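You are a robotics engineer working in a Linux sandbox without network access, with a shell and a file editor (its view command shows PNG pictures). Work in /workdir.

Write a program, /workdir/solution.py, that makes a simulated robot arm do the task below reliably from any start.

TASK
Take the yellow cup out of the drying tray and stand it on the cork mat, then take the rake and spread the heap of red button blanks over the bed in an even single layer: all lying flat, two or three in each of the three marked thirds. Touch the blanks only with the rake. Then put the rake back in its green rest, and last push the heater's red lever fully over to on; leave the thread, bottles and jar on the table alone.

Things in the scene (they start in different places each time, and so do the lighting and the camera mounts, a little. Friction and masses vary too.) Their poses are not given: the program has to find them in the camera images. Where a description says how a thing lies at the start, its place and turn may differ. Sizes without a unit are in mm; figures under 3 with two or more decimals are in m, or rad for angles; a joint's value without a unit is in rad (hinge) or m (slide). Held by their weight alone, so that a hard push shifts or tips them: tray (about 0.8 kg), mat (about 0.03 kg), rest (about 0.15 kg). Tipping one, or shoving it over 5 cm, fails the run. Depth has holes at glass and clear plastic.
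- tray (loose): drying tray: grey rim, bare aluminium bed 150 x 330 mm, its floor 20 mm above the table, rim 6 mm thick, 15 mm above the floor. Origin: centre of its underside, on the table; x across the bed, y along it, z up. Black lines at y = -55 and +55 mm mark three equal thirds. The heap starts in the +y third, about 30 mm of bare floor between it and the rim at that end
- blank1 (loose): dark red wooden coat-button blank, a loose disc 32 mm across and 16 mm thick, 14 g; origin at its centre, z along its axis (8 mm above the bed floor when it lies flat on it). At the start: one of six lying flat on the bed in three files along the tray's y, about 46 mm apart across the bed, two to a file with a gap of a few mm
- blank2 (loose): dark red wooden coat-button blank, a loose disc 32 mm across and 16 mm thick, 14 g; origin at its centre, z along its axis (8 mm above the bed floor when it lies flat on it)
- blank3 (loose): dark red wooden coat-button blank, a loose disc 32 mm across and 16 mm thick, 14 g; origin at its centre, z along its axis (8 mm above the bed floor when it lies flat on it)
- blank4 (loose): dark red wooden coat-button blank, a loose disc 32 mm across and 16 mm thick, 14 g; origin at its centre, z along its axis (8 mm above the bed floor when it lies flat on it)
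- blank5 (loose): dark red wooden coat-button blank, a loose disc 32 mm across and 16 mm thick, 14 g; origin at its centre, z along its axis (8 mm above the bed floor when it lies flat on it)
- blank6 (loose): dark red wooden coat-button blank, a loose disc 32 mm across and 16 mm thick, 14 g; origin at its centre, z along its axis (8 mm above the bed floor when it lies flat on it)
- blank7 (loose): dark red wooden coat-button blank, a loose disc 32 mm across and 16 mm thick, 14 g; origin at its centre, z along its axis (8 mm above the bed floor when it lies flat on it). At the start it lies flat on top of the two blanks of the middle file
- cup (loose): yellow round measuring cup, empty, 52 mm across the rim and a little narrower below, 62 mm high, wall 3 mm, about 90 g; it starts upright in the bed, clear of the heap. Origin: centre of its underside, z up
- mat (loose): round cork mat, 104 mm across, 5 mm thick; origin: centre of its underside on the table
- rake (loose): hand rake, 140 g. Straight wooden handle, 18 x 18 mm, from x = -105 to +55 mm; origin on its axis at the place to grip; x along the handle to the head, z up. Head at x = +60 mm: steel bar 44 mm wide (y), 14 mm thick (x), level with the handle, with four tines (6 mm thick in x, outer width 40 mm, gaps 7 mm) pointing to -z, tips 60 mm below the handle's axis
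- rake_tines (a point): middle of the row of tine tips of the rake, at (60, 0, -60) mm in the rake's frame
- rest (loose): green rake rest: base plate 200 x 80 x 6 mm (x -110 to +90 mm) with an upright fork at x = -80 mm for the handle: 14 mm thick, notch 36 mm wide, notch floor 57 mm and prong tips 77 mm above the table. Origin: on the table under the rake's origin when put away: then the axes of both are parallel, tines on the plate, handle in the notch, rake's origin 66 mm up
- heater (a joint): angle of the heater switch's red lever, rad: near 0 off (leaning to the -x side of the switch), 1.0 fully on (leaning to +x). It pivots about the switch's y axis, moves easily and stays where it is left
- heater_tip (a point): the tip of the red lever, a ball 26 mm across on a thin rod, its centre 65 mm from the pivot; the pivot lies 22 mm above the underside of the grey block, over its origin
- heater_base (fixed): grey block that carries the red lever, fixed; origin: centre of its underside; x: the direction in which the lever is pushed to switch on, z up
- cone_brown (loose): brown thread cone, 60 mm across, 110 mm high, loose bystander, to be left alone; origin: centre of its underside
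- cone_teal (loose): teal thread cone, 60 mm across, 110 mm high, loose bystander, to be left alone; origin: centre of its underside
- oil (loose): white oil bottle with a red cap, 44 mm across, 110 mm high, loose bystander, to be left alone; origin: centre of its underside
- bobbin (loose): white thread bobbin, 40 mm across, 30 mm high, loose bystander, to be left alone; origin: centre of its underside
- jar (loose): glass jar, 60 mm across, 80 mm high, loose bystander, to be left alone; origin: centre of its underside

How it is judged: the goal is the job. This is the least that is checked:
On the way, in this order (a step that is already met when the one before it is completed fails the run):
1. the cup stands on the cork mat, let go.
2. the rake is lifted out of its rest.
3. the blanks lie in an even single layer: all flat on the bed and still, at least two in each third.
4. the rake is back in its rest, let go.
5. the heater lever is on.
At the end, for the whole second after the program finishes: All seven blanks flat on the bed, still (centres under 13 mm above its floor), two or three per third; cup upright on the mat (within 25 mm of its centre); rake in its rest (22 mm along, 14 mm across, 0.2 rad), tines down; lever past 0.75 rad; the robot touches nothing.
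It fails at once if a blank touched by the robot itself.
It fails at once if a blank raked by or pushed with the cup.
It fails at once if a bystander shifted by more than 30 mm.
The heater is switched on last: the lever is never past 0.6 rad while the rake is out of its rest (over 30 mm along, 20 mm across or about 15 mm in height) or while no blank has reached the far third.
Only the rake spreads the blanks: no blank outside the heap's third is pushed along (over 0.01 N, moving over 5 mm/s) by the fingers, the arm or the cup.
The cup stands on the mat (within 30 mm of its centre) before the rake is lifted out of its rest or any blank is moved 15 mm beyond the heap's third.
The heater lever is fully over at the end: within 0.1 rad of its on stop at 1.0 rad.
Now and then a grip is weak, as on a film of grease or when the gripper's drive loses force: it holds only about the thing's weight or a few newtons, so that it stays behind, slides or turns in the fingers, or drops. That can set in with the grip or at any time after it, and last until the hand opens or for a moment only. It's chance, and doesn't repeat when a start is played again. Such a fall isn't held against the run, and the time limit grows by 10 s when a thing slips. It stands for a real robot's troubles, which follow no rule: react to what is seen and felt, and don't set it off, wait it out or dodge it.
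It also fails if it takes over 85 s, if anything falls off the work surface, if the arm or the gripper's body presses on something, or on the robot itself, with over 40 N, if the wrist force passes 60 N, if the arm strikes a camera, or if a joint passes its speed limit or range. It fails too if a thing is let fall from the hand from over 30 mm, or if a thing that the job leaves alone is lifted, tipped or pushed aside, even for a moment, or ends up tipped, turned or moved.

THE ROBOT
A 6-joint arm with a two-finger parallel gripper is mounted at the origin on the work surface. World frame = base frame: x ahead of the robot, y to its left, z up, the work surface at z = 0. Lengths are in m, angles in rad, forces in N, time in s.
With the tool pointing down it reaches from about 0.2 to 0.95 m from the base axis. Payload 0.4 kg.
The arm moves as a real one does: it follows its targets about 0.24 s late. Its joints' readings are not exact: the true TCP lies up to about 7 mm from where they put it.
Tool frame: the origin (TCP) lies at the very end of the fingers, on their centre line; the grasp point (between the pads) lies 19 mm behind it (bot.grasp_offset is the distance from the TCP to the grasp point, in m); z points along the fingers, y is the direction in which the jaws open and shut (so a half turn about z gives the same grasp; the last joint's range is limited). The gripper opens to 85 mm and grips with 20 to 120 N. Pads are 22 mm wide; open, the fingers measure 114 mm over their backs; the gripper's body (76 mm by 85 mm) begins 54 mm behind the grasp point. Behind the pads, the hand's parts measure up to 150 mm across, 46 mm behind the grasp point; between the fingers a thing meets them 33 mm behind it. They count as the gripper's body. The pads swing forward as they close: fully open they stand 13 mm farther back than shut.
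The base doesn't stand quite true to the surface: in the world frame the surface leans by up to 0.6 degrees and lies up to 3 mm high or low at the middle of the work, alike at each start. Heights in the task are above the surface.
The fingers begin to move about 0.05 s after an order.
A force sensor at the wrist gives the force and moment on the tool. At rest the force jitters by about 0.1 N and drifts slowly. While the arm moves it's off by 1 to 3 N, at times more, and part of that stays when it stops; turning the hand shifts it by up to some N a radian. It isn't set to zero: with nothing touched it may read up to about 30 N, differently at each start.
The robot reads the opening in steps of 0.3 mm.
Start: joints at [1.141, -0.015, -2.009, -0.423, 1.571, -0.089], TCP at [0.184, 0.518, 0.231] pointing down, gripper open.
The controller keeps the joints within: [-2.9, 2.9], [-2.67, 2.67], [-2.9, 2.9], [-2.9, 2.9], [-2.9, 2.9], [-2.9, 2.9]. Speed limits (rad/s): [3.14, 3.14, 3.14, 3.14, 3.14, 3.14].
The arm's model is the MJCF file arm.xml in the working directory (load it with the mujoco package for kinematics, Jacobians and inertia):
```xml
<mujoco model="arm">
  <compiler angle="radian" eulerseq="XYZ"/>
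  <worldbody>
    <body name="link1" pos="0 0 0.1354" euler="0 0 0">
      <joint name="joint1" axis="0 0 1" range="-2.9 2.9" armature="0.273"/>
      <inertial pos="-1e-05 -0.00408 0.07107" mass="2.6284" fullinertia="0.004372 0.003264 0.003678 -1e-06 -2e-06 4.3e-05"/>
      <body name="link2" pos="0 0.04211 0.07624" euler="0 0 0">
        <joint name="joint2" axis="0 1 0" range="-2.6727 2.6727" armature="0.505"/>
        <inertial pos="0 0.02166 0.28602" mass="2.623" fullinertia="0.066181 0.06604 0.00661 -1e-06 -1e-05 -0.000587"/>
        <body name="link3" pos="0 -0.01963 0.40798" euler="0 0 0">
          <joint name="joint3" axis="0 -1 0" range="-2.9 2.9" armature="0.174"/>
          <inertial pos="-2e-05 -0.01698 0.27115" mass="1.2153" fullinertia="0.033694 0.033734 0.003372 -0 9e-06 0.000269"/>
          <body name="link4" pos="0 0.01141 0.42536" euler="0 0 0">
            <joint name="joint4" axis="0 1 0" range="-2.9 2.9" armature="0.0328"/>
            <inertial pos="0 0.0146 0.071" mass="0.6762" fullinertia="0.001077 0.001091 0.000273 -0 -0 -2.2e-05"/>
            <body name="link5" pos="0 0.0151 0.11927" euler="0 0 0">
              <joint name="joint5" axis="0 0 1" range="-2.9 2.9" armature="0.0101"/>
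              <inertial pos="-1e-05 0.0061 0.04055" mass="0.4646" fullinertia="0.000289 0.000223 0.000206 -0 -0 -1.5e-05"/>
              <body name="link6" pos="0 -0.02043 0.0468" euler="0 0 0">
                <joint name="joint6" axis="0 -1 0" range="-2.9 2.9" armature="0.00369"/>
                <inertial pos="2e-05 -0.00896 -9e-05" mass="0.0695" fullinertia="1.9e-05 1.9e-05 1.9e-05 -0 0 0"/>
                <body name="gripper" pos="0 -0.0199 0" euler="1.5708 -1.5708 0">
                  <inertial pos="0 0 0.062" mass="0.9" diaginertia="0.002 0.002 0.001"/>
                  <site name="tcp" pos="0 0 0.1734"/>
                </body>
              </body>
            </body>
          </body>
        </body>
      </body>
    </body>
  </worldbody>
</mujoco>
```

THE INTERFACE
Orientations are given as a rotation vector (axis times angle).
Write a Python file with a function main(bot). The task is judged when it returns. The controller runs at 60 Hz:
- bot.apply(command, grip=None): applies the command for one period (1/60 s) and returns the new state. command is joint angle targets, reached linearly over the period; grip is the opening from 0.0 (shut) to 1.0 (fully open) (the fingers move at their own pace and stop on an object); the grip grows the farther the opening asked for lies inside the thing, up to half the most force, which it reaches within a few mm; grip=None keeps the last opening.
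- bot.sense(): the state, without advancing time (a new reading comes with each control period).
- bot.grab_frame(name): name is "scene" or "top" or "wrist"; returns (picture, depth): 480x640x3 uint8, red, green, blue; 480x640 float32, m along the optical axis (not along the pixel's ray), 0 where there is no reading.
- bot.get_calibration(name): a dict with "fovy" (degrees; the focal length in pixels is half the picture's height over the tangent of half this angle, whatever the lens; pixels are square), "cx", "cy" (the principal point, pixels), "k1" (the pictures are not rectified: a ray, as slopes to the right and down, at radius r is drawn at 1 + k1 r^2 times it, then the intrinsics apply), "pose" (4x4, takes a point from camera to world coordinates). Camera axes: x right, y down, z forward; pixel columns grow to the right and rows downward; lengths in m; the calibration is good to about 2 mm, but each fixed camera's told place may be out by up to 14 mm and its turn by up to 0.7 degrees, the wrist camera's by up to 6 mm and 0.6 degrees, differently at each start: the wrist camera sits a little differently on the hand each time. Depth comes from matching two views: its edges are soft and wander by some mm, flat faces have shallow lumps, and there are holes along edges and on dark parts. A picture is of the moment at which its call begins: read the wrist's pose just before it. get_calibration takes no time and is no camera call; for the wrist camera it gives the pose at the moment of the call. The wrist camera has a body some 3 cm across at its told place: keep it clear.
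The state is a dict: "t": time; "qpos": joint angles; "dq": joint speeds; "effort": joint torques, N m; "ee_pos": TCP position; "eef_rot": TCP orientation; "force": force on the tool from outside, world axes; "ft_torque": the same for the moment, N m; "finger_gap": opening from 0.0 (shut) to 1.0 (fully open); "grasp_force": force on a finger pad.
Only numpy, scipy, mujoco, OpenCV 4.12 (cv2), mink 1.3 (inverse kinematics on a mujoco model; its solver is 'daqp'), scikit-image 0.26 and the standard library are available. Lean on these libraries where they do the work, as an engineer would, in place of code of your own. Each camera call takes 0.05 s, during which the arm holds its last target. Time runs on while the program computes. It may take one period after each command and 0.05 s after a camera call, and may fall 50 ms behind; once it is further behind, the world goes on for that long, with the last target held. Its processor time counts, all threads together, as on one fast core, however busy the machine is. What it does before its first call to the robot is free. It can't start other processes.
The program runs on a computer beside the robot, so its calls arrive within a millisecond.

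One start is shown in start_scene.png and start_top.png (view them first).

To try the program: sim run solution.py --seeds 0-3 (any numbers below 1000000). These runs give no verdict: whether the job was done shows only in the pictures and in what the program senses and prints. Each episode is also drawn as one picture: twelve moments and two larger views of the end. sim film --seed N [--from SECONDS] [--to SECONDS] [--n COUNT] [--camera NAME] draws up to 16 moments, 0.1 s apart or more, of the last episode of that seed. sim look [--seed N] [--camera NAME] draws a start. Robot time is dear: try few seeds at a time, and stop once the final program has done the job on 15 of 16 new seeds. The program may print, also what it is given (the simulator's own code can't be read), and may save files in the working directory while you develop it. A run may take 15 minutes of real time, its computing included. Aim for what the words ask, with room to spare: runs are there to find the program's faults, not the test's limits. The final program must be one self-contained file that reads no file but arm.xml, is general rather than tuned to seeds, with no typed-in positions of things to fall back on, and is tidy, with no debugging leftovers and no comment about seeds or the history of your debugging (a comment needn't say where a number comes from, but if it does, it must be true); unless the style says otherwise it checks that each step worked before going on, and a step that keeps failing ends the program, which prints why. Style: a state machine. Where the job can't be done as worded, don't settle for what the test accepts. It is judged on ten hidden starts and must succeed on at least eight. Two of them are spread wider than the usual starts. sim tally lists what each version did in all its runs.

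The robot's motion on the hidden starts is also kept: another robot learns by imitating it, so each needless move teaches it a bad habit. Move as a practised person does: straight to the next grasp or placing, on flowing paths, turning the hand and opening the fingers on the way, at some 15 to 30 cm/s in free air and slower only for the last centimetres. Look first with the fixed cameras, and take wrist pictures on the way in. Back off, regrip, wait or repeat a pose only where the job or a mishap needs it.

View /workdir/start_scene.png

View /workdir/start_top.png

```bash
cd /workdir; ls -la; cat arm.xml | head -5; sim --help; nproc; python3 --version
```

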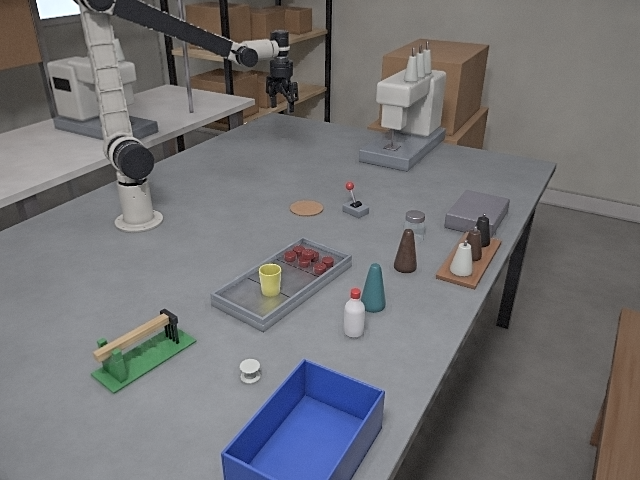

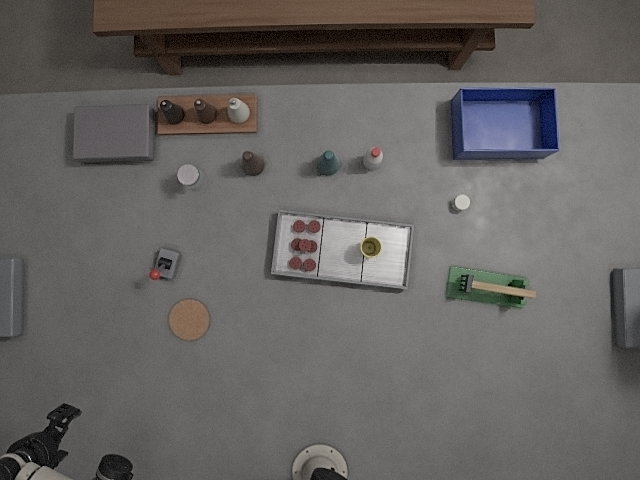

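```text
total 832
drwxr-xr-x  3 agent agent   4096 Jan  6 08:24 .
drwxr-xr-x 23 root  root    4096 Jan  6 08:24 ..
-rw-r--r--  1 agent agent   2070 Jan  1  1970 arm.xml
drwxr-xr-x  2 agent agent   4096 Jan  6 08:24 pics
-rw-r--r--  1 agent agent 414937 Jan  1  1970 start_scene.png
-rw-r--r--  1 agent agent 414936 Jan  1  1970 start_top.png
<mujoco model="arm">
  <compiler angle="radian" eulerseq="XYZ"/>
  <worldbody>
    <body name="link1" pos="0 0 0.1354" euler="0 0 0">
      <joint name="joint1" axis="0 0 1" range="-2.9 2.9" armature="0.273"/>
usage: sim [-h] {run,look,film,tally} ...

positional arguments:
  {run,look,film,tally}

options:
  -h, --help            show this help message and exit
4
Python 3.13.15
```

```bash
cd /workdir; sim run --help; sim look --help; sim film --help; sim tally; ls pics; python3 -c "import matplotlib; print(matplotlib.__version__)"; pip list 2>/dev/null
```

```text
usage: sim run [-h] [--seeds SEEDS] [--film] program

positional arguments:
  program

options:
  -h, --help     show this help message and exit
  --seeds SEEDS
  --film
usage: sim look [-h] [--seed SEED] [--camera CAMERA]

options:
  -h, --help       show this help message and exit
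  --seed SEED
  --camera CAMERA
usage: sim film [-h] [--seed SEED] [--from START] [--to STOP] [--n N]
                [--camera CAMERA]

options:
  -h, --help       show this help message and exit
  --seed SEED
  --from START
  --to STOP
  --n N
  --camera CAMERA
no runs yet
Traceback (most recent call last):
  File "<string>", line 1, in <module>
    import matplotlib; print(matplotlib.__version__)
    ^^^^^^^^^^^^^^^^^
ModuleNotFoundError: No module named 'matplotlib'
```

```bash
cd /workdir; mkdir -p data dev; cat > dev/probe.py <<'E'
import numpy as np, pickle, os, time
def main(bot):
    d={}
    s=bot.sense(); d['s']=s
    for n in ('top','scene','wrist'):
        c=bot.get_calibration(n); im,dep=bot.grab_frame(n)
        d[n]=(c,im,dep)
    d['top2']=(bot.get_calibration('top'),)+tuple(bot.grab_frame('top'))
    k=len(os.listdir('/workdir/data'))
    pickle.dump(d,open('/workdir/data/p%d_%d.pkl'%(k,os.getpid()),'wb'))
    print(s, bot.grasp_offset, [ (n,d[n][0]) for n in ('top','scene','wrist')], dir(bot))
E
time sim run dev/probe.py --seeds 0-1; ls data pics
```

```text
seed 0: ran (1.5 s)
  peaks (forces smoothed over 0.04 s; joint_speed as a share of its limit): {'wrist_N': 0.01, 'joint_speed': 0.0}
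  printed:
    {'t': 0.0, 'qpos': array([ 1.13909377, -0.0150741 , -2.00877966, -0.41887285,  1.56947523,
           -0.0892189 ]), 'dq': array([ 3.09006682e-04, -6.15205651e-04, -2.58284113e-04, -2.16730372e-04,
           -1.07954498e-03,  3.12398050e-05]), 'effort': array([ 5.99369970e-02, -1.68219975e+01,  1.62274680e+01, -2.86644802e+00,
           -4.72759354e-03,  9.52698299e-03]), 'ee_pos': array([0.18461111, 0.51714235, 0.23060108]), 'eef_rot': array([ 2.56490525,  1.80858028, -0.00444218]), 'force': array([  3.8993933 ,   7.26466993, -12.15365215]), 'ft_torque': array([ 0.18479404, -0.22975029, -0.07741294]), 'grasp_force': 0.0, 'finger_gap': 1.0000936768149882} 0.0187 [('top', {'fovy': 53.37832707192156, 'cx': 314.5973665732245, 'cy': 237.700244603142, 'k1': -0.06373836188634881, 'pose': array([[-1.30408902e-02, -9.95906317e-01,  8.94457571e-02,
             5.02485500e-01],
           [-9.99902554e-01,  1.25427806e-02, -6.12868697e-03,
            -1.93253056e-04],
           [ 4.98169956e-03, -8.95169646e-02, -9.95972839e-01,
             1.21862276e+00],
           [ 0.00000000e+00,  0.00000000e+00,  0.00000000e+00,
             1.00000000e+00]])}), ('scene', {'fovy': 46.86620245575297, 'cx': 314.48806112709167, 'cy': 241.53043143360546, 'k1': 0.007465793463913691, 'pose': array([[ 8.76956927e-01,  2.44861889e-01, -4.13508409e-01,
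             1.15740629e+00],
           [ 4.80568784e-01, -4.46045491e-01,  7.55047722e-01,
            -1.02946677e+00],
           [ 4.38850623e-04, -8.60863563e-01, -5.08835664e-01,
             7.86216761e-01],
           [ 0.00000000e+00,  0.00000000e+00,  0.00000000e+00,
             1.00000000e+00]])}), ('wrist', {'fovy': 57.48752209060655, 'cx': 318.4108553725039, 'cy': 241.30745752299794, 'k1': -0.07246095460470432, 'pose': array([[ 9.41986661e-01, -3.19812458e-01, -1.01887790e-01,
             2.04653742e-01],
           [-3.35649156e-01, -8.96739813e-01, -2.88439511e-01,
             5.92691861e-01],
           [ 8.79711282e-04,  3.05904723e-01, -9.52061724e-01,
             3.73573858e-01],
           [ 0.00000000e+00,  0.00000000e+00,  0.00000000e+00,
             1.00000000e+00]])})] ['PlanningError', '__class__', '__delattr__', '__dict__', '__dir__', '__doc__', '__eq__', '__format__', '__ge__', '__getattribute__', '__getstate__', '__gt__', '__hash__', '__init__', '__init_subclass__', '__le__', '__lt__', '__module__', '__ne__', '__new__', '__reduce__', '__reduce_ex__', '__repr__', '__setattr__', '__sizeof__', '__str__', '__subclasshook__', '__weakref__', 'apply', 'get_calibration', 'grab_frame', 'grasp_offset', 'sense']
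seed 1: ran (1.5 s)
  peaks (forces smoothed over 0.04 s; joint_speed as a share of its limit): {'wrist_N': 0.01, 'joint_speed': 0.0}
  printed:
    {'t': 0.0, 'qpos': array([ 1.13910236, -0.01506622, -2.00879164, -0.4188814 ,  1.56947766,
           -0.08919618]), 'dq': array([-0.00035559, -0.00014671, -0.00011654,  0.00014325,  0.00076981,
            0.0008698 ]), 'effort': array([  0.06508102, -16.85310337,  16.23920846,  -2.86292525,
             0.02148518,   0.02212842]), 'ee_pos': array([0.18460508, 0.51714172, 0.23059156]), 'eef_rot': array([ 2.56491506,  1.80856007, -0.00445935]), 'force': array([ 1.01829635, -7.08958301, -3.1384074 ]), 'ft_torque': array([-0.07359043,  0.02939202, -0.08102616]), 'grasp_force': 0.0, 'finger_gap': 1.0000936768149882} 0.0187 [('top', {'fovy': 53.37832707192156, 'cx': 314.5973665732245, 'cy': 237.700244603142, 'k1': -0.06373836188634881, 'pose': array([[-0.01981685, -0.99481335,  0.09976822,  0.47505347],
           [-0.99979381,  0.02016002,  0.00243256,  0.01345169],
           [-0.00443127, -0.09969945, -0.99500773,  1.2332219 ],
           [ 0.        ,  0.        ,  0.        ,  1.        ]])}), ('scene', {'fovy': 46.86620245575297, 'cx': 314.48806112709167, 'cy': 241.53043143360546, 'k1': 0.007465793463913691, 'pose': array([[ 0.87719529,  0.24133713, -0.41507206,  1.16376043],
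           [ 0.48001292, -0.42141314,  0.76941443, -1.0487086 ],
           [ 0.01077145, -0.87416666, -0.48550656,  0.74026285],
           [ 0.        ,  0.        ,  0.        ,  1.        ]])}), ('wrist', {'fovy': 57.48752209060655, 'cx': 318.4108553725039, 'cy': 241.30745752299794, 'k1': -0.07246095460470432, 'pose': array([[ 9.41986661e-01, -3.19812458e-01, -1.01887790e-01,
             2.04657302e-01],
           [-3.35649156e-01, -8.96739813e-01, -2.88439511e-01,
             5.92689993e-01],
           [ 8.79711282e-04,  3.05904723e-01, -9.52061724e-01,
             3.73571322e-01],
           [ 0.00000000e+00,  0.00000000e+00,  0.00000000e+00,
             1.00000000e+00]])})] ['PlanningError', '__class__', '__delattr__', '__dict__', '__dir__', '__doc__', '__eq__', '__format__', '__ge__', '__getattribute__', '__getstate__', '__gt__', '__hash__', '__init__', '__init_subclass__', '__le__', '__lt__', '__module__', '__ne__', '__new__', '__reduce__', '__reduce_ex__', '__repr__', '__setattr__', '__sizeof__', '__str__', '__subclasshook__', '__weakref__', 'apply', 'get_calibration', 'grab_frame', 'grasp_offset', 'sense']
2 run
data:
p0_915.pkl
p1_914.pkl

pics:

real	0m4.878s
user	0m0.033s
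sys	0m0.011s
```

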